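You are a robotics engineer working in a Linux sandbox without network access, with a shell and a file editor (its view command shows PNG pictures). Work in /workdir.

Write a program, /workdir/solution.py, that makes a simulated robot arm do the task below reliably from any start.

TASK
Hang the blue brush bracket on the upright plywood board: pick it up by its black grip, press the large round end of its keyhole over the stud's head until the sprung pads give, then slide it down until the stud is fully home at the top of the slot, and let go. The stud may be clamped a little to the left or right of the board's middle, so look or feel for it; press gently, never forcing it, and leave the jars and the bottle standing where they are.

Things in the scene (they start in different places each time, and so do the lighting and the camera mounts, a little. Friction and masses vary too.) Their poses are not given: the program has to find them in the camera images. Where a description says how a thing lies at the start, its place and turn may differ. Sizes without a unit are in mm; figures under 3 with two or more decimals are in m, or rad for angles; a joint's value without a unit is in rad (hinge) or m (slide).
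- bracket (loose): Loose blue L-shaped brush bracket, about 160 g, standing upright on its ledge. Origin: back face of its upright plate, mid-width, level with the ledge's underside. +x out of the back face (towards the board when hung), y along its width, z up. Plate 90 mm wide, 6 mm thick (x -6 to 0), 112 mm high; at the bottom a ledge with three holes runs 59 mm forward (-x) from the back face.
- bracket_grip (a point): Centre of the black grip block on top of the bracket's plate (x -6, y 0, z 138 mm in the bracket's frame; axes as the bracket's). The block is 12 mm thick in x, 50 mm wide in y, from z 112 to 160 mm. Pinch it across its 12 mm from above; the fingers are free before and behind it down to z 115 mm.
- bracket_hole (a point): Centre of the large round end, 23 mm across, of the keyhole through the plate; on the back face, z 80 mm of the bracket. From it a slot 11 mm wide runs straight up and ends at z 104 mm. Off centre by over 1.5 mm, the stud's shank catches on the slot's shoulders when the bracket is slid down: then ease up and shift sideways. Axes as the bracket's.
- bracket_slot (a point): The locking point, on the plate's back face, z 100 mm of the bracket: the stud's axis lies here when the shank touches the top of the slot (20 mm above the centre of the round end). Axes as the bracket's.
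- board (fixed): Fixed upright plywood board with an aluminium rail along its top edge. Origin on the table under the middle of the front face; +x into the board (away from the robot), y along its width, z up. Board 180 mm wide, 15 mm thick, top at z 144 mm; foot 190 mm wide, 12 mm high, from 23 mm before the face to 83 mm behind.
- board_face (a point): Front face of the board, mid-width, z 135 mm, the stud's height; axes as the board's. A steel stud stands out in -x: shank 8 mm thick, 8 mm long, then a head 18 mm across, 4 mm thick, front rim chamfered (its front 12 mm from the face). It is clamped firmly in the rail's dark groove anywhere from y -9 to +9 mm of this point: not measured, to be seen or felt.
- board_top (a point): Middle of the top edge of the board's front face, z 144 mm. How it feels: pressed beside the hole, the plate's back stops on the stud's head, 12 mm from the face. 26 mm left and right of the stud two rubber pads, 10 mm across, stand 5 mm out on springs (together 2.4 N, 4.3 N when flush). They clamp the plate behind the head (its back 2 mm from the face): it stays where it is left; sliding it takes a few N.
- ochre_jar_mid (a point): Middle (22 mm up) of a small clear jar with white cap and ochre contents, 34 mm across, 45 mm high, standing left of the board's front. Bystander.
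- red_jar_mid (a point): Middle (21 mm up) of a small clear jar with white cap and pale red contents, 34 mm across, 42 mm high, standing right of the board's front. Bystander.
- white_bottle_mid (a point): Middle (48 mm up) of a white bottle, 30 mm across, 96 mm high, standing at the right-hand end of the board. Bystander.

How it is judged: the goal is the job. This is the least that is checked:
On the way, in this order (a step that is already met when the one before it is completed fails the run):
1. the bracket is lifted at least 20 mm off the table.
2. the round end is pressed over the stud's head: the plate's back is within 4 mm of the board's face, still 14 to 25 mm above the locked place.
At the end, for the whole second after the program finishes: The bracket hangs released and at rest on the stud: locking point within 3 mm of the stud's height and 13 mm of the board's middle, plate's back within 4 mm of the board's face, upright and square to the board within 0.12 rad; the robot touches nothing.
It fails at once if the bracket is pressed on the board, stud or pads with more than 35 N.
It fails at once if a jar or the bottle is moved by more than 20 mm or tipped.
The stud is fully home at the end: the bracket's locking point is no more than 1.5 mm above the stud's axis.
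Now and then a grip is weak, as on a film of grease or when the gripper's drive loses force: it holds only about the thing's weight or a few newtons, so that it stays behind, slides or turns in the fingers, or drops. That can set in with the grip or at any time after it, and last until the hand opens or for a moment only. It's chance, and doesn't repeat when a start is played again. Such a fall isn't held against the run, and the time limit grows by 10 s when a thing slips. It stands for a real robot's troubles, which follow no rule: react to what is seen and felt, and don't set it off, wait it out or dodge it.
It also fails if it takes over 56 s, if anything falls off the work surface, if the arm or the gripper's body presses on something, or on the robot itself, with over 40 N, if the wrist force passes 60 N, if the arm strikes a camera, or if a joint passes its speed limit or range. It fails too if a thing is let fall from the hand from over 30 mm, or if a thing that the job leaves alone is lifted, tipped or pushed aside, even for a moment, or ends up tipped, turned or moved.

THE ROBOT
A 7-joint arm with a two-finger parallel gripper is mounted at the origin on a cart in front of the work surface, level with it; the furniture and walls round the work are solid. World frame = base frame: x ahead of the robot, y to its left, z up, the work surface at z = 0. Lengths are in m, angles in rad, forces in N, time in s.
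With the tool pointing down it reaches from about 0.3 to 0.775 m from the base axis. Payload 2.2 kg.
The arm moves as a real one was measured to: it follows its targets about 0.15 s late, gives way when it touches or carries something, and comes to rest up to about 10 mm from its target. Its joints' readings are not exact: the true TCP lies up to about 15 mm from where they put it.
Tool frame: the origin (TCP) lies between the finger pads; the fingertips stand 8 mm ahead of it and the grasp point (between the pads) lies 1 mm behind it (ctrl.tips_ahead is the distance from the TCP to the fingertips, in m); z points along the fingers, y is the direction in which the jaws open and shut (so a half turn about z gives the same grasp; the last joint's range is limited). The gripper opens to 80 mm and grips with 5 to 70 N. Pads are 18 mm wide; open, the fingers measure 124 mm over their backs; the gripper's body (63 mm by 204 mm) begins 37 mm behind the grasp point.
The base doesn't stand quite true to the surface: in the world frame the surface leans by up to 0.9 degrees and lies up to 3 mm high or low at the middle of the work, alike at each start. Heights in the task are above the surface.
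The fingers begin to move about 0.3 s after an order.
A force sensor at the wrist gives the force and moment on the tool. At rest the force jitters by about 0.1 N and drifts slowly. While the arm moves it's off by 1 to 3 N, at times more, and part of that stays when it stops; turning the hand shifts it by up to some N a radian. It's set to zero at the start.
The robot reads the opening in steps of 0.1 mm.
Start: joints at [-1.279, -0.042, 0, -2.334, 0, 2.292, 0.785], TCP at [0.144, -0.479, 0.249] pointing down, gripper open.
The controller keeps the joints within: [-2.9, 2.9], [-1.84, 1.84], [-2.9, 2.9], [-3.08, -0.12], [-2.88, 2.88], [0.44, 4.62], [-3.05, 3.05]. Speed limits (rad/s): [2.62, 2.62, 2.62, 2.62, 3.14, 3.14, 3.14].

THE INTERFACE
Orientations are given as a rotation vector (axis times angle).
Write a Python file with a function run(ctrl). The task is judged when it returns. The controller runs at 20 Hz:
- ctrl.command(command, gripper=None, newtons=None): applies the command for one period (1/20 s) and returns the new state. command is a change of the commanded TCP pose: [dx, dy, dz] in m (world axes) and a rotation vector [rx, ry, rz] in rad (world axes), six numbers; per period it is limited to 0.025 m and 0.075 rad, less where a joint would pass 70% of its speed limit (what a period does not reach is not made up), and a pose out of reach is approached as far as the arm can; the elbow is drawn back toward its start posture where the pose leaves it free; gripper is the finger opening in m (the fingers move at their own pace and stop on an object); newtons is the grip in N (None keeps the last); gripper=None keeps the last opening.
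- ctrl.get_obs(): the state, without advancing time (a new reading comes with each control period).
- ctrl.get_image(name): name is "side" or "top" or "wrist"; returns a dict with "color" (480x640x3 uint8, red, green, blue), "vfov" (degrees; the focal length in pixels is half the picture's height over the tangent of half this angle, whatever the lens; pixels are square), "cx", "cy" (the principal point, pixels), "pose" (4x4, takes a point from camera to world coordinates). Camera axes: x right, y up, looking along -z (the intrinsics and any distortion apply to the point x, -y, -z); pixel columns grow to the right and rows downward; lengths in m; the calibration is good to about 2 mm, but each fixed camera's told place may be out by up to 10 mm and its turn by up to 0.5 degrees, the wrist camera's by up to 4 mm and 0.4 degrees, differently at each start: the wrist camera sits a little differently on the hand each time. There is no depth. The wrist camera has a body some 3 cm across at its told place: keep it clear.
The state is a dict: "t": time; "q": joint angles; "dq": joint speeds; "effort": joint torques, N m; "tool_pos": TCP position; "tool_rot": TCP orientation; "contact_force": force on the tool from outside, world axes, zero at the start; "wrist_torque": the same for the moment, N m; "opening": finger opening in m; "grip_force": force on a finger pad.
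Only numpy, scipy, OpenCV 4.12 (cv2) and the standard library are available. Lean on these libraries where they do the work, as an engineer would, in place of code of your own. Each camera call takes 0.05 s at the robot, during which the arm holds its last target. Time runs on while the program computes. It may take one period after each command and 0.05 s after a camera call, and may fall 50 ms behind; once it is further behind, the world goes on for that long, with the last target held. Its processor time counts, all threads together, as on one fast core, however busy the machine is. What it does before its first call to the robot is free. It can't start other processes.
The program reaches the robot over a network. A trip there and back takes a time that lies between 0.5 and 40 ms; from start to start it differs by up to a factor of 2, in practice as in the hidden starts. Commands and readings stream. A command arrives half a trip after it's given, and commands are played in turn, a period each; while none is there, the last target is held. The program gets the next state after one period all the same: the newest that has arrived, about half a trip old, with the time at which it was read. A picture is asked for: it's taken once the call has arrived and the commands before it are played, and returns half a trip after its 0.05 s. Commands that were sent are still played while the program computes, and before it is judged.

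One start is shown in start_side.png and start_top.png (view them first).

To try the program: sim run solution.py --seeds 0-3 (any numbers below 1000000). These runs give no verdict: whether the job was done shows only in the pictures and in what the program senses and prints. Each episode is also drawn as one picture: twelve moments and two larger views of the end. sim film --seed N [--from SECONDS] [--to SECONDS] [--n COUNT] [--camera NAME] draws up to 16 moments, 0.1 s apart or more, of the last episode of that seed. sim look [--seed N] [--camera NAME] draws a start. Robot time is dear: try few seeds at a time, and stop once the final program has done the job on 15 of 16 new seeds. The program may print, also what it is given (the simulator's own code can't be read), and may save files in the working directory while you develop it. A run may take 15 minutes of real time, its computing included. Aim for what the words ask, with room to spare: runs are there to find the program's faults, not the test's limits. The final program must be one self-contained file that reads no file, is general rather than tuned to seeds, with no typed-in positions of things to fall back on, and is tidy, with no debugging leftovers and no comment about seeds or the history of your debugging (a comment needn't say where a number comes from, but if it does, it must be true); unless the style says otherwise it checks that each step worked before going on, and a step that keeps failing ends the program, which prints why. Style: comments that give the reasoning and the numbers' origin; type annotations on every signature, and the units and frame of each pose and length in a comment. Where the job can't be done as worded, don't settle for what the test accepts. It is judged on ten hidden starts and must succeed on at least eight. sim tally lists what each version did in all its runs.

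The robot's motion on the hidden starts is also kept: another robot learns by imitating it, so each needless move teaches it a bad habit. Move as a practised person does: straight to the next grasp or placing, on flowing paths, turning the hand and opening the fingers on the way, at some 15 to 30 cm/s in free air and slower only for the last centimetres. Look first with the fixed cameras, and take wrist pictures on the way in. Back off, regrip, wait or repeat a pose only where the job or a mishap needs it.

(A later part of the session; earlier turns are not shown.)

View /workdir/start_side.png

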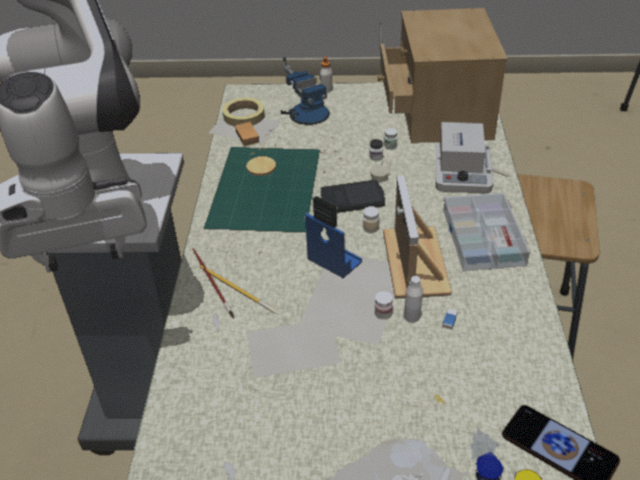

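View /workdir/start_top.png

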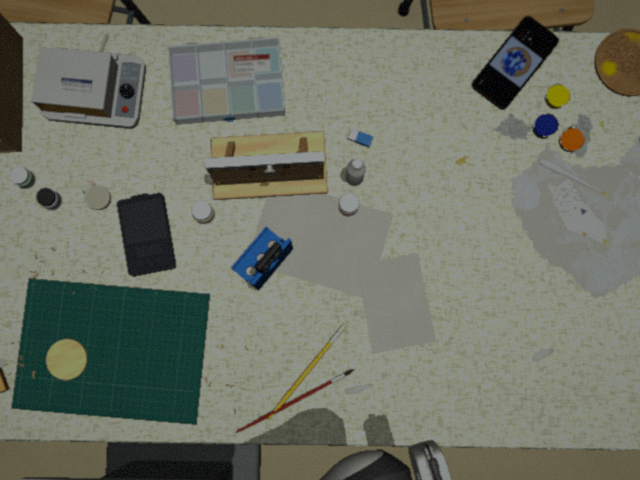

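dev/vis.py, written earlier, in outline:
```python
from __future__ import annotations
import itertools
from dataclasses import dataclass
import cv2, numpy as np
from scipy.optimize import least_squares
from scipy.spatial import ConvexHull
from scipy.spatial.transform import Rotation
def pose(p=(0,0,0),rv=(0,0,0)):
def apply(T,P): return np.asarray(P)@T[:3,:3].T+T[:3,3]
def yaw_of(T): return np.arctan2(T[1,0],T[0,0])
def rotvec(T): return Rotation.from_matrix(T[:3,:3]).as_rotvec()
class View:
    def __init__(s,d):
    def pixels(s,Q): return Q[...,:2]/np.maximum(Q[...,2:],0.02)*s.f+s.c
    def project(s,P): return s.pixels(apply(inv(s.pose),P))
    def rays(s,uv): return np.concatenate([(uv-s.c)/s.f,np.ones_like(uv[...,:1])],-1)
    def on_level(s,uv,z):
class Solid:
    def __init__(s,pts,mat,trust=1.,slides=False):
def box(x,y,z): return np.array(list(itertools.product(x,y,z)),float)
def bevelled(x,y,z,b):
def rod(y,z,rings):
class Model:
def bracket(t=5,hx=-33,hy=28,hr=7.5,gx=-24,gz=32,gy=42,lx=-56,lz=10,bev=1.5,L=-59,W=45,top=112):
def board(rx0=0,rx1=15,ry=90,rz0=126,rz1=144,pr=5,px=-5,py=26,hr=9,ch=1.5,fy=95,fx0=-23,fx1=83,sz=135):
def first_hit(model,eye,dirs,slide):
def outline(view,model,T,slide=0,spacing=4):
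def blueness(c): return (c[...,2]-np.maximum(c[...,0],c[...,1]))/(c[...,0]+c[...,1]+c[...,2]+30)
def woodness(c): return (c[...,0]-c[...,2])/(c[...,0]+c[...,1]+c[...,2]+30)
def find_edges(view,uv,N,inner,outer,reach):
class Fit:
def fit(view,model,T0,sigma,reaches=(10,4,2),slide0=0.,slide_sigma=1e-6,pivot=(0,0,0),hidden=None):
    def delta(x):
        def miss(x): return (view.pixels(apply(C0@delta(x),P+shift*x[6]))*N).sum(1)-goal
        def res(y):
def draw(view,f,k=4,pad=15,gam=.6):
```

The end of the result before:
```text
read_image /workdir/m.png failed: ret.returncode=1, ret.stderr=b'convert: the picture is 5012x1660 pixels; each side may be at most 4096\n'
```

```bash
cd /workdir; cat > dev/t3.py <<'E'
import sys;sys.path.insert(0,'dev')
from vis import *
import pickle
np.set_printoptions(precision=2,suppress=True,linewidth=200)
log,ims,B,W=pickle.load(open('data/ex1.pkl','rb'))
def line(v,a,b,name):
    a,b=np.array(a,float),np.array(b,float);t=np.linspace(0,1,200);uv=a+(b-a)*t[:,None];d=(b-a)/np.linalg.norm(b-a);N=np.array([d[1],-d[0]])
    s=np.arange(-6,6.01,.25);g=uv[:,None]+s[None,:,None]*N
    p=cv2.remap(cv2.GaussianBlur(v.rgb,(0,0),1),g.astype(np.float32),None,cv2.INTER_CUBIC);gr=np.linalg.norm(np.gradient(p,axis=1),axis=2);o=s[gr.argmax(1)]
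    r=least_squares(lambda c:np.polyval(c,2*t-1)-o,[0,0,0],loss='cauchy',f_scale=.4);print(name,'sag px',r.x,np.median(abs(r.fun)))
line(View(ims[2][1]),(355,238),(572,4),'table edge 2')
line(View(ims[3][1]),(380,288),(636,125),'table edge 3')
line(View(ims[9][1]),(146,70),(170,440),'rail back')
line(View(ims[9][1]),(189,76),(197,440),'rail front')
line(View(ims[10][1]),(231,76),(227,410),'rail back')
line(View(ims[8][1]),(5,222),(195,208),'mat')
d=pickle.load(open('data/s3.pkl','rb'))
cv2.imwrite('m2.png',d['top']['color'][...,::-1])
m=cv2.imread('m.png');cv2.imwrite('m.png',m[:,-1550:])
E
python3 dev/t3.py
```

View /workdir/m.png

```text
table edge 2 sag px [-1.32  1.35  1.95] 0.4925407438014696
table edge 3 sag px [-0.49 -1.77  4.7 ] 0.2652592882536373
rail back sag px [ 0.49 -0.16 -0.87] 0.2883296485469704
rail front sag px [ 0.14  0.02 -0.32] 0.31175133734229954
rail back sag px [ 1.05 -0.53 -0.86] 0.3483461064461081
mat sag px [ 0.    3.08 -3.05] 0.24988857574867862
```

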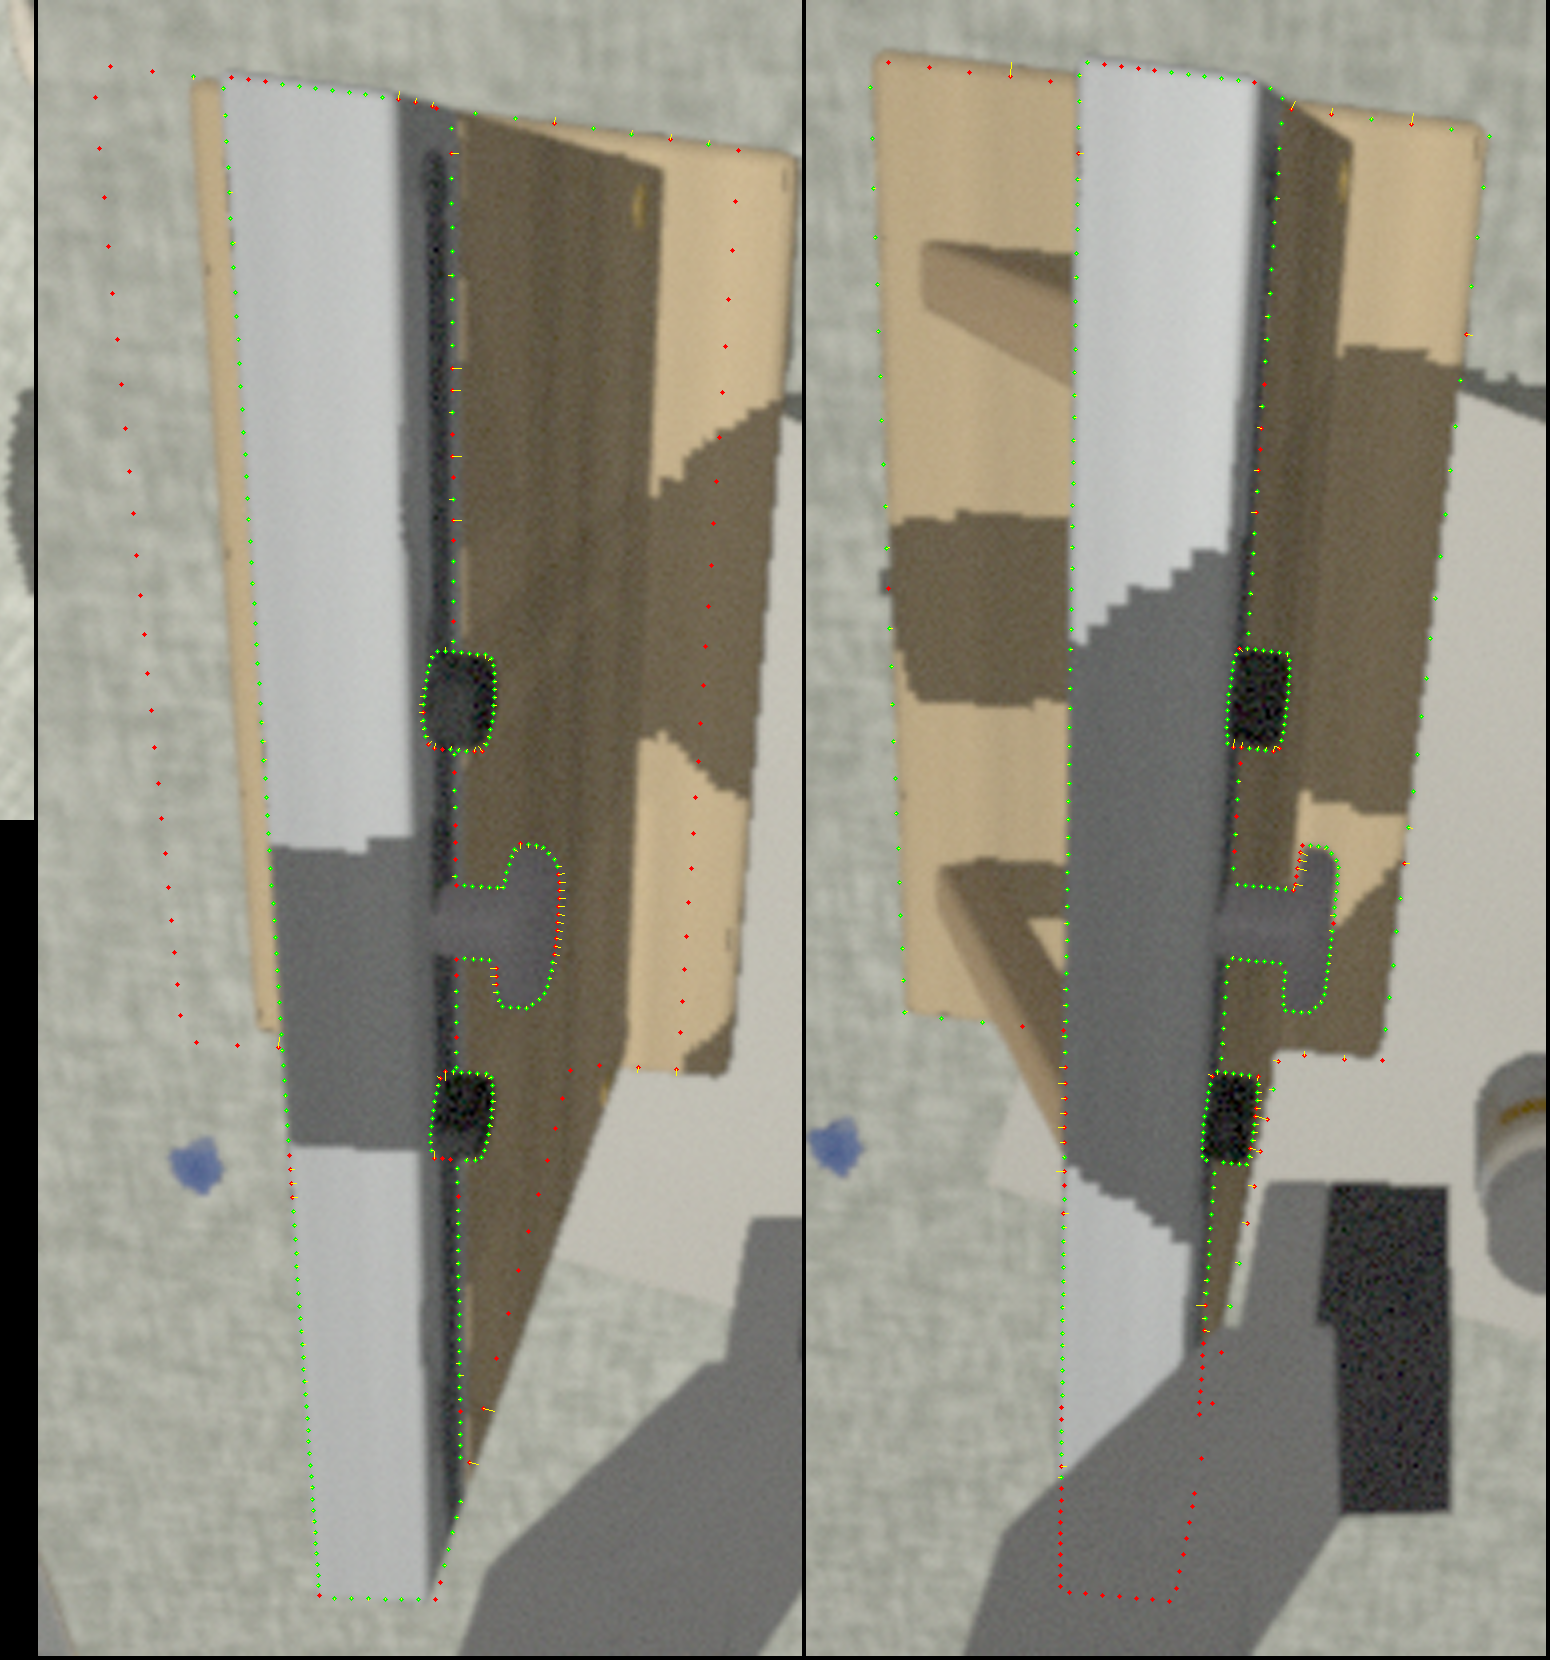

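```bash
cd /workdir; cat > solution.py <<'E'
"""Hang the blue brush bracket on the stud of the plywood board."""
from __future__ import annotations

import itertools
from collections import deque
from dataclasses import dataclass
from typing import Any, Callable, Sequence

import cv2
import numpy as np
from numpy.linalg import inv, norm
from scipy.optimize import least_squares
from scipy.spatial import ConvexHull
from scipy.spatial.transform import Rotation

Array = np.ndarray
Vector = Sequence[float] | Array
MM = 1e-3
DT = 0.05
UP = np.array([0.0, 0.0, 1.0])
cv2.setNumThreads(1)

GRIP = np.array([-6, 0, 133]) * MM
HOLE = np.array([0, 0, 80]) * MM
SLOT = np.array([0, 0, 100]) * MM
STUD = np.array([0, 0, 135]) * MM


class Mishap(Exception):
    pass


def pose(position=(0, 0, 0), turn=(0, 0, 0)):
    result = np.eye(4)
    result[:3, :3] = cv2.Rodrigues(np.array(turn, float))[0]
    result[:3, 3] = position
    return result


def apply(frame, points):
    return np.asarray(points) @ frame[:3, :3].T + frame[:3, 3]


def yaw_of(frame):
    return float(np.arctan2(frame[1, 0], frame[0, 0]))


def wrap(angle):
    return (angle + np.pi) % (2 * np.pi) - np.pi


def difference(goal, start):
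    return np.r_[goal[:3, 3] - start[:3, 3], Rotation.from_matrix(goal[:3, :3] @ start[:3, :3].T).as_rotvec()]


def moved(frame, change):
    result = frame.copy()
    result[:3, :3] = pose(turn=change[3:])[:3, :3] @ frame[:3, :3]
    result[:3, 3] += change[:3]
    return result


def capped(vector, limit):
    return vector * min(1.0, limit / (norm(vector) + 1e-12))


# ---------------------------------------------------------------- shapes
BLUE, BLACK, WOOD, METAL, OTHER = range(5)


class Solid:
    def __init__(self, corners_mm, material, trust=1.0, slides=False):
        self.corners = corners_mm * MM
        self.material, self.trust, self.slides = material, trust, slides
        self.planes = np.unique(ConvexHull(self.corners).equations.round(7), axis=0)


def box(x, y, z, bevel=0.0):
    corners = np.array(list(itertools.product(x, y, z)), float)
    if not bevel:
        return corners
    inward = -bevel * np.sign(corners - corners.mean(0))
    return np.vstack([corners + inward * (1 - axis) for axis in np.eye(3)])


def rod(y, rings):
    angle = np.linspace(0, 2 * np.pi, 16, endpoint=False)
    return np.vstack([np.c_[np.full(16, x), y + 1.013 * r * np.cos(angle), 135 + 1.013 * r * np.sin(angle)] for x, r in rings])


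BRACKET = [
    Solid(box((-59, 0), (-45, 45), (0, 5.5)), BLUE),
    Solid(box((-6, 0), (-45, 45), (0, 112)), BLUE),
    Solid(box((-59, -56), (-45, 45), (0, 11)), BLUE),
    Solid(box((-24, 0), (42.5, 45), (0, 34)), BLUE),
    Solid(box((-24, 0), (-45, -42.5), (0, 34)), BLUE),
    Solid(box((-12, 0), (-25, 25), (112, 160), 2.2), BLACK),
]
LEDGE_HOLES = np.array([[-31, y, 0] for y in (-28, 0, 28)]) * MM
LEDGE_HOLE_RADIUS, LEDGE_THICKNESS = 7.5 * MM, 5.5 * MM
BOARD = [
    Solid(box((-23, 83), (-95, 95), (0, 12), 1.2), WOOD, 0.6),
    Solid(box((0, 15), (-90, 90), (12, 126)), WOOD, 0.6),
    Solid(box((0, 15), (-90, 90), (126, 144), 0.6), METAL),
    Solid(rod(0, [(0, 4), (-8, 4)]), METAL, slides=True),
    Solid(rod(0, [(-8, 9), (-10.5, 9), (-12, 7.5)]), METAL, slides=True),
    Solid(rod(26, [(0, 5), (-5, 5)]), BLACK, slides=True),
    Solid(rod(-26, [(0, 5), (-5, 5)]), BLACK, slides=True),
]


# ---------------------------------------------------------------- vision
def blueness(rgb):
    red, green, blue = rgb[..., 0], rgb[..., 1], rgb[..., 2]
    return (blue - np.maximum(red, green)) / (red + green + blue + 30)


def woodness(rgb):
    red, green, blue = rgb[..., 0], rgb[..., 1], rgb[..., 2]
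    return (red - blue) / (red + green + blue + 30)


class View:
    def __init__(self, image):
        self.rgb = image["color"].astype(np.float32)
        self.focal = self.rgb.shape[0] / 2 / np.tan(np.radians(image["vfov"]) / 2)
        self.centre = np.array([image["cx"], image["cy"]]) - 0.5
        self.pose = image["pose"] @ np.diag([1.0, -1.0, -1.0, 1.0])
        self.from_world = inv(self.pose)
        self.hidden = np.zeros(self.rgb.shape[:2], np.uint8)

    def pixels(self, points):
        return points[..., :2] / np.maximum(points[..., 2:], 0.02) * self.focal + self.centre

    def rays(self, pixels):
        return np.concatenate([(pixels - self.centre) / self.focal, np.ones_like(pixels[..., :1])], -1)

    def on_level(self, pixel, height):
        ray = self.pose[:3, :3] @ self.rays(pixel)
        return self.pose[:3, 3] + ray * (height - self.pose[2, 3]) / ray[2]

    def hull(self, frame, corners):
        return cv2.convexHull(self.pixels(apply(self.from_world @ frame, corners)).astype(np.float32))[:, 0]

    def hide(self, frame, corners, margin):
        hull = self.hull(frame, corners).astype(np.int32)
        cv2.fillConvexPoly(self.hidden, hull, 1)
        cv2.polylines(self.hidden, [hull], True, 1, 2 * margin)

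    def mask(self, material, shrink=1):
        rgb = cv2.GaussianBlur(self.rgb, (3, 3), 0.8)[::shrink, ::shrink]
        if material == BLUE:
            return (blueness(rgb) > 0.07).astype(np.uint8)
        wood = woodness(rgb)
        return (wood > np.median(wood[::4, ::4]) + 0.075).astype(np.uint8)

    def silhouette(self, solids, frame, origin, shape, shrink=1):
        canvas = np.zeros(shape, np.uint8)
        eye = self.pose[:3, 3]
        for solid in sorted(solids, key=lambda s: s.material != solids[0].material):
            hull = (self.hull(frame, solid.corners) / shrink - origin) * 16
            cv2.fillConvexPoly(canvas, hull.astype(np.int32), int(solid.material == solids[0].material), shift=4)
        return canvas


def centroid(mask):
    moments = cv2.moments(mask)
    return np.array([moments["m10"], moments["m01"]]) / max(moments["m00"], 1)


def search(view, solids, attitudes, size):
    mask = view.mask(solids[0].material)
    joined = cv2.morphologyEx(mask, cv2.MORPH_CLOSE, np.ones((15, 15), np.uint8))
    _, _, stats, centres = cv2.connectedComponentsWithStats(joined)
    found = []
    for stat, centre in zip(stats[1:], centres[1:]):
        if not size / 4 < max(stat[2:4]) < size or stat[4] < size ** 2 / 30:
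            continue
        origin = np.round(centre - size / 2)
        seen = cv2.getRectSubPix(mask, (size, size), tuple(origin + (size - 1) / 2))
        middle = view.on_level(centroid(seen) + origin, 0.03)
        for attitude in attitudes:
            frame = moved(attitude, np.r_[middle[:2], 0, 0, 0, 0])
            for _ in range(2):
                drawn = view.silhouette(solids, frame, origin, seen.shape)
                frame[:3, 3] += middle - view.on_level(centroid(drawn) + origin, 0.03)
            drawn = view.silhouette(solids, frame, origin, seen.shape)
            found.append(((drawn & seen).sum() / (drawn | seen).sum(), frame))
    return sorted(found, key=lambda item: -item[0])


def recentre(view, solids, frame, reach=20):
    """Shift frame so that its silhouette covers the colour mask."""
    shrink = 3
    seen = view.mask(solids[0].material, shrink).astype(np.float32) * 2 - 1
    seen[view.hidden[::shrink, ::shrink] > 0] = 0
    drawn = view.silhouette(solids, frame, np.zeros(2), seen.shape, shrink)
    if not drawn.any():
        return frame
    template = 2.0 * drawn - cv2.dilate(drawn, np.ones((7, 7), np.uint8))
    score = cv2.matchTemplate(np.pad(seen, reach), template.astype(np.float32), cv2.TM_CCORR)
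    shift = (np.array(cv2.minMaxLoc(score)[3]) - reach) * shrink
    middle, level = centroid(drawn) * shrink, frame[2, 3] + 0.05
    return moved(frame, np.r_[view.on_level(middle + shift, level) - view.on_level(middle, level), 0, 0, 0])


def first_hit(solids, eye, rays, stud_y):
    depth = np.full((len(solids) + 1, len(rays)), np.inf)
    depth[-1] = 1e3
    for index, solid in enumerate(solids):
        gap = solid.planes[:, :3] @ (eye - [0, stud_y * solid.slides, 0]) + solid.planes[:, 3]
        rate = solid.planes[:, :3] @ rays.T + 1e-12
        crossing = -gap[:, None] / rate
        enter = np.where(rate < 0, crossing, 0).max(0)
        leave = np.where(rate > 0, crossing, np.inf).min(0)
        depth[index] = np.where(enter < leave, enter, np.inf)
    return depth.argmin(0), depth.min(0)


def hole_rims(view, to_camera):
    eye = inv(to_camera)[:3, 3]
    angle = np.linspace(0, 2 * np.pi, 16, endpoint=False)
    radial = np.tile(np.c_[np.cos(angle), np.sin(angle), 0 * angle], (len(LEDGE_HOLES), 1))
    points = np.repeat(LEDGE_HOLES, 16, 0) + radial * LEDGE_HOLE_RADIUS
    points[:, 2] = LEDGE_THICKNESS * (((eye - points) * radial).sum(1) > 0)
    pixels = view.pixels(apply(to_camera, points))
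    along = view.pixels(apply(to_camera, points + np.cross(0.1 * MM * UP, radial))) - pixels
    normals = along[:, ::-1] * [1, -1] / norm(along, axis=1, keepdims=True)
    hit, _ = first_hit(BRACKET, eye, view.rays(pixels) @ to_camera[:3, :3], 0.0)
    keep = (hit == 0) & (eye[2] > 0.7 * norm(eye))
    return points[keep], normals[keep]


def outline(view, solids, frame, stud_y):
    to_camera = view.from_world @ frame
    points, normals, owner = [], [], []
    for index, solid in enumerate(solids):
        corners = solid.corners + [0, stud_y * solid.slides, 0]
        pixels = view.pixels(apply(to_camera, corners))
        ring = cv2.convexHull(pixels.astype(np.float32), returnPoints=False)[:, 0]
        ring = np.r_[ring, ring[0]]
        sides = np.diff(pixels[ring], axis=0)
        length = norm(sides, axis=1) + 1e-9
        start = np.r_[0, np.cumsum(length)]
        at = np.linspace(0, start[-1], int(np.clip(start[-1] / (2 if solid.slides else 4), 8, 160)) + 1)[1:]
        side = np.clip(np.searchsorted(start, at) - 1, 0, len(sides) - 1)
        share = ((at - start[side]) / length[side])[:, None]
        points.append(corners[ring[side]] * (1 - share) + corners[ring[side + 1]] * share)
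        normals.append((sides / length[:, None])[side, ::-1] * [1, -1])
        owner.append(np.full(len(at), index))
    points, normals, owner = np.vstack(points), np.vstack(normals), np.concatenate(owner)

    material = np.array([solid.material for solid in solids] + [OTHER])
    in_camera = apply(to_camera, points)
    probes = np.vstack([view.pixels(in_camera) + k * normals for k in (-0.3, 0.3, 2.5)])
    hit, depth = first_hit(solids, inv(to_camera)[:3, 3], view.rays(probes) @ to_camera[:3, :3], stud_y)
    inside, outside, further = hit.reshape(3, -1)
    keep = ((inside == owner) & (material[outside] != material[owner]) & (material[further] == material[outside])
            & (depth.reshape(3, -1)[1] > in_camera[:, 2] - 2 * MM))
    points, normals, owner, beyond = points[keep], normals[keep], owner[keep], material[outside[keep]]
    if solids is BRACKET:
        rims, rim_normals = hole_rims(view, to_camera)
        points, normals = np.vstack([points, rims]), np.vstack([normals, rim_normals])
        owner, beyond = np.pad(owner, (0, len(rims))), np.pad(beyond, (0, len(rims)), constant_values=OTHER)

    pixels = view.pixels(apply(to_camera, points))
    clipped = np.clip(pixels, 6, np.array(view.hidden.shape[::-1]) - 7)
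    keep = (clipped == pixels).all(1) & (view.hidden[clipped[:, 1].astype(int), clipped[:, 0].astype(int)] == 0)
    return points[keep], pixels[keep], normals[keep], owner[keep], beyond[keep]


def find_edges(view, pixels, normals, inner, outer, reach):
    offsets = np.arange(-reach - 4, reach + 5)
    grid = pixels[:, None] + offsets[None, :, None] * normals[:, None]
    along = (normals[:, ::-1] * [1, -1])[:, None]
    profile = np.mean([cv2.remap(view.rgb, (grid + k * along).astype(np.float32), None, cv2.INTER_LINEAR,
                                 borderMode=cv2.BORDER_REPLICATE) for k in (-1, 0, 1)], axis=0)
    wood = woodness(profile)
    likeness = np.select(
        [case[:, None] for case in (inner == BLUE, inner == BLACK, inner == WOOD, outer == WOOD)],
        [np.clip(blueness(profile), 0, 0.16) / 0.12, -np.log(np.clip(profile.max(2), 8, 45)) / 0.7, wood / 0.1, -wood / 0.1],
        -wood / 0.04)
    count = 2 * reach + 1
    step = (likeness[:, 2:2 + count] + likeness[:, 3:3 + count] - likeness[:, 5:5 + count] - likeness[:, 6:6 + count]) / 2
    grey = profile.mean(2, keepdims=True)
    colour = profile - grey * np.where(inner == BLACK, 0.0, 0.9)[:, None, None]
    slope = norm(colour[:, 3:3 + count] - colour[:, 5:5 + count], axis=2)
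    best = (np.clip(step, 0, 1) * np.sqrt(slope) * np.exp(-0.5 * (offsets[4:-4] / (reach + 1)) ** 2)).argmax(1)
    rows = np.arange(len(pixels))
    window = colour[rows[:, None], best[:, None] + np.arange(1, 8)]
    outside = window[:, 5:].mean(1)
    contrast = window[:, :2].mean(1) - outside
    strength = (contrast ** 2).sum(1) + 1e-6
    fine = ((window[:, 1:6] - outside[:, None]) * contrast[:, None]).sum((1, 2)) / strength - 2.5
    return offsets[4:-4][best] + fine, (step[rows, best] > 0.35) & (abs(fine) < 1.5) & (strength > 25)


@dataclass
class Fit:
    pose: Array
    stud_y: float
    support: float
    stud_support: float


def fit(view, solids, guess, spread, reaches, stud_y=0.0, stud_spread=1e-6):
    scale = np.r_[spread, stud_spread]
    pivot = pose(GRIP)
    before, after = view.from_world @ guess @ pivot, inv(pivot)
    slides, trust, material = (np.array([getattr(s, name) for s in solids]) for name in ("slides", "trust", "material"))
    state = np.zeros(7)
    for reach in reaches:
        frame = guess @ pivot @ pose(state[:3], state[3:6]) @ after
        points, pixels, normals, owner, beyond = outline(view, solids, frame, stud_y + state[6])
        if len(points) < 20:
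            return Fit(guess, stud_y, 0.0, 0.0)
        offset, found = find_edges(view, pixels, normals, material[owner], beyond, reach)
        edge = (pixels * normals).sum(1) + offset
        sideways = np.outer(slides[owner], [0, 1, 0])
        points = points - sideways * state[6]
        weight, tolerance = 0.5 * trust[owner] * found, max(0.6, reach / 3)

        def miss(trial):
            to_camera = before @ pose(trial[:3], trial[3:6]) @ after
            return (view.pixels(apply(to_camera, points + sideways * trial[6])) * normals).sum(1) - edge

        def residuals(scaled):
            error = miss(scaled * scale) / tolerance
            return np.r_[weight * error / (1 + error ** 2) ** 0.35, scaled]

        state = scale * least_squares(residuals, state / scale, method="lm", xtol=1e-3, ftol=1e-3, max_nfev=60).x
    good = found & (abs(miss(state)) < 1.0)
    on_stud = good[slides[owner]]
    return Fit(guess @ pivot @ pose(state[:3], state[3:6]) @ after, stud_y + state[6], good.mean(), on_stud.mean() if len(on_stud) else 0.0)


# ---------------------------------------------------------------- arm
class Arm:
    def __init__(self, ctrl):
        self.ctrl = ctrl
        self.read(ctrl.get_obs())
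        self.aim = self.tool.copy()
        self.sent = self.tool.copy()
        self.velocity = np.zeros(6)
        self.trim = np.zeros(6)
        self.recent = deque([self.aim] * 4, maxlen=4)
        self.forces = deque([self.force], maxlen=5)
        self.focus = np.zeros(3)
        self.fingers = (None, None)

    def read(self, state):
        self.state = state
        self.tool = pose(state["tool_pos"], state["tool_rot"])
        self.force = np.array(state["contact_force"])

    def step(self, velocity, free=np.eye(3), turning=1.0):
        self.velocity = velocity
        self.aim = moved(self.aim, velocity * DT)
        focus = pose(self.focus)
        error = np.mean([difference(self.recent[k] @ focus, self.tool @ focus) for k in (0, 1, 2)], axis=0)
        self.recent.append(self.aim)
        travel = difference(self.aim, self.recent[0]) / (3 * DT)
        error /= 1 + (norm(travel[:3]) / 0.08) ** 2 + (norm(travel[3:]) / 0.5) ** 2
        error = np.r_[free @ error[:3], turning * error[3:]]
        self.trim += 4.5 * DT * error
        self.trim = np.r_[capped(self.trim[:3], 0.02), capped(self.trim[3:], 0.1)]
        target = moved(self.aim @ focus, self.trim + 0.4 * error) @ inv(focus)
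        change = difference(target, self.sent)
        change = np.r_[capped(change[:3], 0.0249), capped(change[3:], 0.0749)]
        self.sent = moved(self.sent, change)
        self.read(self.ctrl.command(change, *self.fingers))
        self.forces.append(self.force)

    def toward(self, goal, speed=0.28, spin=0.0, **options):
        gap = difference(goal, self.aim)
        if spin * gap[5] < 0 and abs(gap[5]) > 2.0:
            gap[3:] *= 1 - 2 * np.pi / norm(gap[3:])
        length = np.array([norm(gap[:3]), norm(gap[3:])]) + 1e-9
        rate = np.minimum.reduce([[speed, 1.35], np.sqrt(2 * np.array([0.45, 3.0]) * length), 9 * length])
        rate[0] = min(rate[0], length[0] * rate[1] / length[1] * 1.2) if length[1] > 0.15 else rate[0]
        change = np.r_[gap[:3] * rate[0] / length[0], gap[3:] * rate[1] / length[1]] - self.velocity
        self.step(self.velocity + np.r_[capped(change[:3], 0.9 * DT), capped(change[3:], 5.0 * DT)], **options)

    def glide(self, goal, within, speed=0.28):
        while not self.near(goal, within, 0.02 + 5 * within, self.aim):
            self.toward(goal, speed)

    def near(self, goal, distance, angle, frame=None):
        gap = difference(goal, self.tool if frame is None else frame)
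        return norm(gap[:3]) < distance and norm(gap[3:]) < angle


def lifted(frame, height):
    return moved(frame, np.r_[height * UP, 0, 0, 0])


# ---------------------------------------------------------------- job
class Job:
    def __init__(self, ctrl):
        self.ctrl = ctrl
        self.arm = Arm(ctrl)
        self.mount = inv(self.arm.tool) @ View(ctrl.get_image("wrist")).pose
        top = View(ctrl.get_image("top"))
        flat = [10 * MM, 10 * MM, 1e-4, 1e-4, 1e-4, 0.1]
        guess = search(top, BOARD[:3], [pose(turn=a * UP) for a in np.radians(np.arange(-45, 46, 3))], 190)[0][1]
        found = fit(top, BOARD, guess, flat, (6, 4, 2), 0.0, 6 * MM)
        self.board, self.stud_y = found.pose, found.stud_y
        guesses = search(top, BRACKET, [pose(turn=a * UP) for a in np.radians(np.arange(0, 360, 8))], 110)
        best = max((fit(top, BRACKET, g, flat, (4, 2)) for _, g in guesses[:2]), key=lambda f: f.support)
        self.bracket = best.pose
        self.say("top board", found)
        self.say("top bracket", best)

    def say(self, name, f):
        print("%.2f" % self.arm.state["t"], name, (f.pose[:3, 3] * 1000).round(1), np.degrees(Rotation.from_matrix(f.pose[:3, :3]).as_euler("xyz")).round(1),
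              "stud %.1f sup %.2f %.2f" % (f.stud_y * 1000, f.support, f.stud_support))

    def wrist_view(self):
        view = View(self.ctrl.get_image("wrist"))
        tool = view.pose @ inv(self.mount)
        half = self.arm.state["opening"] / 2 / MM
        for side in (-1, 1):
            finger = np.vstack([box((-9, 9), (half, half + 12), (-10, 8)), box((-12, 12), (half, half + 28), (-45, -35))])
            view.hide(tool, finger * [1, side, 1] * MM, 14)
        return view, tool

    def see_bracket(self, first):
        view, _ = self.wrist_view()
        guess = recentre(view, BRACKET, self.bracket) if first else self.bracket
        found = fit(view, BRACKET, guess, [8 * MM] * 3 + [0.01, 0.01, 0.04], (12, 5, 2) if first else (8, 3, 2))
        self.say("bracket", found)
        if found.support < 0.5:
            return False
        self.board = moved(self.board, np.r_[found.pose[:3, 3] - self.bracket[:3, 3], 0, 0, 0])
        self.bracket = found.pose
        return True

    def see_held(self, view, tool):
        found = fit(view, BRACKET, tool @ self.held, [2 * MM, 4 * MM, 4 * MM, 0.03, 0.01, 0.01], (8, 3, 2))
        held = inv(tool) @ found.pose
        self.say("held", Fit(inv(self.grasp) @ inv(held), 0, found.support, 0))
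        self.held = held

    def see_board(self, view, tool, first):
        for solid in BRACKET:
            view.hide(tool @ self.held, solid.corners, 5)
        guess = recentre(view, BOARD[:3], self.board, 12) if first else self.board
        found = fit(view, BOARD, guess, [6 * MM] * 3 + [0.01, 0.01, 0.02], (12, 6, 3, 2) if first else (6, 3, 2), self.stud_y, 3 * MM)
        self.say("board", found)
        print("    stud", (apply(found.pose, STUD + [0, found.stud_y, 0]) * 1000).round(2), "hole", (self.keyhole(tool)*1000).round(1))
        if found.support < 0.4:
            return False
        self.board, self.stud_y = found.pose, found.stud_y
        return True

    def stud(self):
        return self.board @ pose(STUD + [0, self.stud_y, 0])

    def keyhole(self, tool=None):
        return apply(inv(self.stud()) @ (self.arm.tool if tool is None else tool) @ self.held, HOLE)

    def pick(self):
        arm = self.arm
        turn = wrap(yaw_of(self.board) - yaw_of(self.bracket))
        options = []
        for side in (1, -1):
            grasp = pose(GRIP, side * np.pi / 2 * UP) @ pose(turn=(np.pi, 0, 0))
            end = yaw_of(self.board @ grasp)
            for swing in (turn, turn - np.sign(turn) * 2 * np.pi):
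                start = end - swing
                joint7 = np.pi / 4 + np.arctan2(self.bracket[1, 3], self.bracket[0, 3]) - start
                now = np.pi / 4 + arm.state["q"][0] + arm.state["q"][2] - arm.state["q"][6]
                if abs(joint7) < 2.75:
                    options.append((abs(start - now) + abs(swing), np.sign(start - now), np.sign(swing), grasp))
        _, spin, self.spin, self.grasp = min(options, key=lambda o: o[0])
        arm.fingers = (0.04, 20.0)
        looks = 0
        while True:
            goal = self.bracket @ self.grasp
            gap = difference(goal, arm.tool)
            off = norm(gap[:2]) + 0.06 * abs(gap[5])
            if off < (0.11, 0.03, 0)[looks]:
                looks += self.see_bracket(looks == 0)
            if looks == 2 and off < 0.008:
                break
            arm.toward(lifted(goal, 0.05 + min(0.03, 0.5 * off)), spin=spin)
        goal = self.bracket @ self.grasp
        while not arm.near(goal, 0.012, 0.05):
            arm.toward(goal, 0.15)
        arm.fingers = (0.0, 50.0)
        for _ in range(30):
            arm.toward(goal)
            if arm.state["grip_force"] > 25:
                break
        print("closed", arm.state["t"], arm.state["opening"], arm.state["grip_force"], difference(goal, arm.tool).round(4))
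        self.held = inv(self.grasp)
        while arm.tool[2, 3] < goal[2, 3] + 0.02:
            arm.toward(lifted(goal, 0.065), 0.15)
        self.see_held(*self.wrist_view())
        while arm.tool[2, 3] < goal[2, 3] + 0.042:
            arm.toward(lifted(goal, 0.065), 0.15)

    def hanging(self, standoff):
        return self.stud() @ pose((-standoff, 0, 0), (0, 0.012, 0)) @ pose(-HOLE) @ inv(self.held)

    def carry(self):
        arm = self.arm
        arm.focus = apply(self.held, HOLE)
        looks = 0
        while True:
            gap = difference(self.hanging(0.0), arm.tool)
            at = self.keyhole()
            off = norm(at[1:]) + 0.06 * abs(gap[5])
            if off < (0.04, 0.012, 0.003, 0)[looks] and at[0] > (-0.10, -0.05, -0.032, 0)[looks]:
                view, tool = self.wrist_view()
                if looks:
                    self.see_held(view, tool)
                looks += self.see_board(view, tool, looks == 0)
            if looks == 3:
                break
            arm.toward(self.hanging(0.024 + min(0.07, 1.2 * off)), 0.2, spin=self.spin)
            assert arm.state["t"] < 20

    def press(self):
        arm = self.arm
        axes = self.board[:3, :3]
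        while not (self.keyhole()[0] > -0.019 and norm(self.keyhole()[1:]) < 0.8 * MM):
            arm.toward(self.hanging(0.015), 0.03)
            assert arm.state["t"] < 20
        self.tare = np.mean(arm.forces, axis=0)
        for _ in range(60):
            at, force = self.keyhole(), (arm.force - self.tare) @ axes
            print("press %.2f" % arm.state["t"], (at * 1000).round(1), force.round(1), np.degrees(difference(arm.tool @ self.held, self.board)[3:]).round(1))
            if force[0] < -8:
                break
            free = np.eye(3) * (at[0] < -0.010) - np.outer(axes[:, 0], axes[:, 0]) * (at[0] < -0.010)
            arm.step(np.r_[axes[:, 0] * 0.02, 0, 0, 0], free, float(at[0] < -0.010))
        assert at[0] > -0.004
        for _ in range(60):
            at, force = self.keyhole(), (arm.force - self.tare) @ axes
            print("slide %.2f" % arm.state["t"], (at * 1000).round(1), force.round(1), np.degrees(difference(arm.tool @ self.held, self.board)[3:]).round(1))
            if force[2] > 12:
                break
            arm.step(np.r_[axes @ [0.002 * (force[0] + 6), 0.002 * force[1], -0.025], 0, 0, 0], np.zeros((3, 3)), 0.0)
        for _ in range(8):
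            at, force = self.keyhole(), (arm.force - self.tare) @ axes
            print("relax %.2f" % arm.state["t"], (at * 1000).round(1), force.round(1))
            arm.step(np.r_[axes @ (0.002 * (force - [-2, 0, 3])), 0, 0, 0], np.zeros((3, 3)), 0.0)
        view, tool = self.wrist_view()
        self.see_held(view, tool)
        self.see_board(view, tool, False)
        arm.fingers = (0.04, 20.0)
        while arm.state["opening"] < 0.022:
            arm.step(np.zeros(6), np.zeros((3, 3)), 0.0)
        self.bracket = arm.tool @ self.held
        goal = lifted(arm.tool, 0.06)
        arm.glide(goal, 0.003, 0.2)
        view, tool = self.wrist_view()
        found = fit(view, BRACKET, self.bracket, [3 * MM] * 3 + [0.02] * 3, (8, 3, 2))
        self.say("hung", found)
        self.held = inv(tool) @ found.pose
        self.see_board(view, tool, False)
        print("final", (self.keyhole(tool) * 1000).round(1))


def run(ctrl):
    job = Job(ctrl)
    job.pick()
    job.carry()
    job.press()
E
cat > dev/wrap.py <<'E'

import pickle as _pk, time as _tm, os as _os, traceback as _tb
np.set_printoptions(suppress=True,linewidth=200)
_run=run;_fit=fit;_REC={'cmd':[],'img':[],'fit':[]}
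def fit(view,solids,*a,**k):
    r=_fit(view,solids,*a,**k);_REC['fit'].append((len(_REC['img'])-1,view.pose,view.hidden.copy(),'bracket' if solids is BRACKET else 'board',a,k,dict(r.__dict__)));return r
class _P:
    def __init__(s,c): s.c=c;s.tips_ahead=c.tips_ahead;s.MotionError=c.MotionError;s.o=None
    def get_obs(s): return s.c.get_obs()
    def command(s,c,gripper=None,newtons=None):
        if '_HOOK' in globals(): gripper,newtons=_HOOK(s,gripper,newtons)
        o=s.o=s.c.command(c,gripper,newtons);_REC['cmd'].append((np.array(c),gripper,newtons,o));return o
    def get_image(s,n):
        d=s.c.get_image(n);_REC['img'].append((n,d,len(_REC['cmd'])));return d
def run(ctrl):
    name='r%d'%(int(_tm.time()*1000)%10**8);print('REC',name)
    try:_run(_P(ctrl))
    except Exception: print(_tb.format_exc()[-900:])
    finally:_pk.dump(_REC,open('/workdir/data/%s.pkl'%name,'wb'))
E
cat > dev/go.sh <<'E'
cd /workdir; cat solution.py $2 dev/wrap.py > dev/dev_run.py; sim run dev/dev_run.py --seeds $1 | tee dev/last.log; cat dev/last.log >> dev/all.log
E
bash dev/go.sh 3
```

```text
seed 3: ran (13.82 s, 0.07 s of it while the program computed)
  peaks (forces smoothed over 0.04 s; joint_speed as a share of its limit): {'wrist_N': 14.6, 'joint_speed': 0.39}
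  printed:
    REC r22678042
    0.00 top board [ 573.6 -386.4   -0. ] [-0.  -0.  -2.1] stud -5.7 sup 0.77 0.78
    0.00 top bracket [ 426.4 -241.2    0. ] [ 0.  0. 81.] stud 0.0 sup 0.86 0.00
    1.39 bracket [ 426.6 -241.7    5. ] [-0.1  1.2 81.2] stud 0.0 sup 0.93 0.00
    1.86 bracket [ 428.2 -242.8    5.8] [-0.4  1.4 81.1] stud 0.0 sup 0.99 0.00
    closed 3.325 0.011741999999999999 49.940303564071655 [-0.0042  0.0019 -0.0026  0.0173  0.0151 -0.0053]
    3.77 held [ 5.8 -1.  -2. ] [-0.4  0.8 -0. ] stud 0.0 sup 0.99 0.00
    5.23 board [ 574.2 -386.1    9.3] [-1.2 -0.9 -1.6] stud -6.5 sup 0.88 0.76
        stud [ 571.99 -389.75  144.36] hole [-93.7   1.6   4.2]
    5.55 held [ 6.3 -1.2 -2.8] [-0.4  0.8  0.1] stud 0.0 sup 0.93 0.00
    5.55 board [ 573.3 -386.8    8.6] [-1.3 -0.5 -1.7] stud -6.1 sup 0.80 0.88
        stud [ 572.04 -389.79  143.66] hole [-45.3   0.6  -0.6]
    5.87 held [ 6.6 -1.3 -3.5] [-0.4  0.7  0.1] stud 0.0 sup 0.92 0.00
    5.87 board [ 571.8 -387.     8.7] [-1.3  0.  -1.7] stud -6.2 sup 0.93 0.96
        stud [ 571.7  -390.08  143.81] hole [-25.6   0.9  -0.6]
    press 7.58 [-16.4  -0.6   0.5] [-0.1 -0.  -0.1] [0.1 1.  0. ]
    press 7.62 [-17.   -0.1   0.2] [ 0.   0.  -0.2] [0.2 1.1 0. ]
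    press 7.67 [-17.4   0.4   0. ] [-0.3 -0.3  0. ] [0.2 1.1 0. ]
    press 7.72 [-17.5   0.7  -0.1] [-0.3 -0.2  0. ] [0.2 1.1 0.1]
    press 7.78 [-17.3   1.   -0.1] [-0.2 -0.6 -0.2] [0.2 1.1 0.1]
    press 7.83 [-17.1   1.3  -0.1] [-0.2 -0.4  0.1] [0.2 1.1 0.1]
    press 7.88 [-16.9   1.6  -0. ] [-0.1 -0.3  0.4] [0.3 1.1 0.1]
    press 7.92 [-16.7   1.9  -0. ] [-0.3 -0.2  0.2] [0.3 1.1 0.2]
    press 7.97 [-16.5   2.1   0. ] [-0.2  0.2 -0.1] [0.3 1.1 0.2]
    press 8.03 [-16.4   2.3   0. ] [-0.2  0.   0.2] [0.3 1.1 0.2]
    press 8.07 [-16.2   2.3   0.2] [ 0.  -0.1 -0. ] [0.3 1.  0.2]
    press 8.12 [-15.9   2.2   0.5] [-0.  -0.3  0.1] [0.3 1.  0.2]
    press 8.18 [-15.5   2.    1. ] [-0.1 -0.3 -0.3] [0.2 0.9 0.2]
    press 8.22 [-15.    1.8   1.5] [-0.4 -0.1 -0. ] [0.2 0.9 0.2]
    press 8.28 [-14.5   1.6   2.1] [-0.6  0.2  0.2] [0.1 0.8 0.2]
    press 8.32 [-14.1   1.4   2.5] [-0.1 -0.2  0.1] [0.1 0.8 0.2]
    press 8.38 [-13.7   1.4   2.9] [-0.2 -0.4  0.3] [0.1 0.7 0.3]
    press 8.43 [-13.4   1.5   3.2] [-0.1 -0.6  0.1] [0.1 0.7 0.3]
    press 8.47 [-13.1   1.7   3.3] [-0.2 -0.2  0.2] [0.1 0.7 0.3]
    press 8.53 [-12.7   1.8   3.3] [-0.1 -0.1  0. ] [0.1 0.7 0.3]
    press 8.57 [-12.2   1.9   3.1] [-0.  -0.   0.1] [0.1 0.6 0.3]
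    press 8.62 [-11.6   1.9   2.6] [-0.4  0.1  0.1] [0.1 0.6 0.2]
    press 8.68 [-10.9   1.6   1.9] [-0.4  0.1  0.3] [0.1 0.6 0.2]
    press 8.72 [-10.1   1.2   1. ] [ 0.   0.1 -0.3] [0.1 0.6 0.1]
    press 8.78 [-9.   0.8  0.2] [-0.6  0.4 -0. ] [0.1 0.6 0.1]
    press 8.82 [-7.8  0.3 -0.5] [-0.9  0.  -0.4] [0.1 0.6 0. ]
    press 8.88 [-6.4 -0.1 -1. ] [-0.6 -0.4 -0.3] [ 0.   0.5 -0. ]
    press 8.93 [-5.  -0.4 -1.2] [-2.7  0.5  1.3] [-0.   0.4 -0. ]
    press 8.97 [-4.2 -0.5 -1.3] [-2.3  0.7  1.1] [-0.   0.4 -0.1]
    press 9.03 [-3.6 -0.5 -1.3] [-2.7  0.9  0.3] [-0.1  0.4 -0.1]
    press 9.07 [-3.2 -0.5 -1.3] [-3.2  1.1  0.5] [-0.1  0.4 -0.1]
    press 9.12 [-2.6 -0.6 -1.3] [-3.5  0.7  0.4] [-0.1  0.3 -0.1]
    press 9.18 [-1.9 -0.6 -1.3] [-3.8  0.8  1. ] [-0.1  0.3 -0.1]
    press 9.22 [-1.1 -0.6 -1.2] [-4.2  1.2  0.7] [-0.1  0.2 -0.1]
    press 9.28 [-0.1 -0.6 -1.2] [-5.   0.8  0.9] [-0.2  0.2 -0.1]
    press 9.32 [ 0.1 -0.5 -1.2] [-6.7  0.4  1.5] [-0.1  0.3 -0.1]
    press 9.38 [ 0.1 -0.5 -1.2] [-7.   1.   1.5] [-0.1  0.3 -0.2]
    press 9.43 [ 0.2 -0.5 -1.2] [-7.5  1.1  1.6] [-0.   0.4 -0.2]
    press 9.47 [ 0.2 -0.5 -1.2] [-8.1  0.8  1.8] [ 0.   0.5 -0.2]
    slide 9.47 [ 0.2 -0.5 -1.2] [-8.1  0.8  1.8] [ 0.   0.5 -0.2]
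    slide 9.53 [ 0.2 -0.5 -1.2] [-8.6  0.8  2. ] [ 0.1  0.6 -0.2]
    slide 9.57 [ 0.3 -0.5 -1.2] [-9.   1.   2.5] [ 0.1  0.7 -0.2]
    slide 9.62 [ 0.2 -0.5 -1.3] [-9.2  1.1  3.1] [ 0.2  0.8 -0.2]
    slide 9.68 [ 0.2 -0.6 -1.5] [-9.1  0.5  3.6] [ 0.2  0.9 -0.2]
    slide 9.72 [ 0.1 -0.6 -2. ] [-8.5  0.2  3.4] [ 0.2  1.  -0.2]
    slide 9.78 [-0.  -0.5 -2.8] [-7.7  0.1  3.6] [ 0.2  1.  -0.2]
    slide 9.82 [-0.1 -0.5 -3.7] [-7.1 -0.3  3.3] [ 0.2  1.1 -0.2]
    slide 9.88 [-0.2 -0.4 -4.7] [-6.5 -0.5  2.9] [ 0.3  1.1 -0.2]
    slide 9.93 [-0.3 -0.3 -5.9] [-5.6 -0.4  3.3] [ 0.3  1.2 -0.2]
    slide 9.97 [-0.4 -0.2 -7.2] [-5.6 -0.4  2.5] [ 0.4  1.3 -0.2]
    slide 10.03 [-0.4 -0.2 -8.4] [-5.7  0.2  2.6] [ 0.4  1.3 -0.2]
    slide 10.07 [-0.5 -0.1 -9.7] [-4.9  0.4  2.6] [ 0.4  1.4 -0.2]
    slide 10.12 [ -0.6  -0.  -10.9] [-5.5  0.1  2.6] [ 0.5  1.5 -0.2]
    slide 10.18 [ -0.7   0.1 -12.1] [-5.4 -0.3  2.8] [ 0.5  1.6 -0.2]
    slide 10.22 [ -0.7   0.2 -13.2] [-4.8 -0.5  3. ] [ 0.6  1.6 -0.2]
    slide 10.28 [ -0.8   0.3 -14.4] [-4.8 -0.7  2.9] [ 0.6  1.7 -0.2]
    slide 10.32 [ -0.8   0.3 -15.5] [-5.7 -0.7  2.6] [ 0.6  1.7 -0.2]
    slide 10.38 [ -0.9   0.4 -16.8] [-5.6  0.3  2.8] [ 0.6  1.7 -0.2]
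    slide 10.43 [ -0.9   0.4 -18. ] [-6.2 -0.5  2.5] [ 0.7  1.8 -0.2]
    slide 10.47 [ -0.9   0.5 -19.2] [-6.2 -0.2  2.6] [ 0.7  1.8 -0.2]
    slide 10.53 [ -1.    0.5 -20.5] [-6.4 -0.1  3.1] [ 0.7  1.8 -0.2]
    slide 10.57 [ -0.9   0.5 -20.8] [-9.   1.2  6.1] [ 0.7  1.8 -0.2]
    slide 10.62 [ -0.9   0.5 -20.8] [-9.   1.3  7.2] [ 0.7  1.8 -0.2]
    slide 10.68 [ -0.9   0.5 -20.8] [-9.2  1.4  8. ] [ 0.7  1.8 -0.2]
    slide 10.72 [ -0.9   0.5 -20.9] [-9.2  1.4  8.7] [ 0.7  1.8 -0.2]
    slide 10.78 [ -0.9   0.5 -20.9] [-9.6  1.4  9.8] [ 0.7  1.8 -0.2]
    slide 10.82 [ -0.9   0.5 -21. ] [-9.7  1.3 11. ] [ 0.7  1.8 -0.2]
    slide 10.88 [ -1.    0.5 -21. ] [-9.4  1.1 11.6] [ 0.7  1.9 -0.2]
    slide 10.93 [ -1.    0.6 -21.1] [-9.4  1.  12.7] [ 0.7  1.9 -0.3]
    relax 10.93 [ -1.    0.6 -21.1] [-9.4  1.  12.7]
    relax 10.97 [ -1.    0.6 -21.2] [-8.8  0.6 13.5]
    relax 11.03 [ -1.1   0.6 -21.2] [-8.7  0.5 14.2]
    relax 11.07 [ -1.1   0.6 -21.2] [-8.6  0.4 13.9]
    relax 11.12 [ -1.1   0.6 -21.2] [-8.5  0.6 14. ]
    relax 11.18 [ -1.1   0.6 -21.2] [-8.5  0.6 13.9]
    relax 11.22 [ -1.1   0.6 -21.2] [-8.5  0.9 14. ]
    relax 11.28 [ -1.1   0.6 -21.2] [-8.4  1.  14. ]
    11.32 held [ 7.4 -1.5 -5.1] [-0.   0.7  0.1] stud 0.0 sup 0.60 0.00
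    11.32 board [ 571.6 -386.9    9.2] [-1.4  0.  -1.9] stud -6.2 sup 0.87 0.00
        stud [ 571.58 -389.7   144.35] hole [ -1.7   1.4 -22.7]
    12.44 hung [ 569.6 -391.3   40. ] [-0.9  0.9 -1.8] stud 0.0 sup 0.40 0.00
    12.44 board [ 570.9 -387.8    9.7] [-1.5  0.1 -2. ] stud -6.2 sup 0.89 0.00
        stud [ 571.02 -390.39  144.82] hole [ -0.7   0.2 -24.3]
    final [ -0.1   1.  -24.8]
seed 3 drawn, picture: /workdir/pics/film_18_3.png
1 run
```

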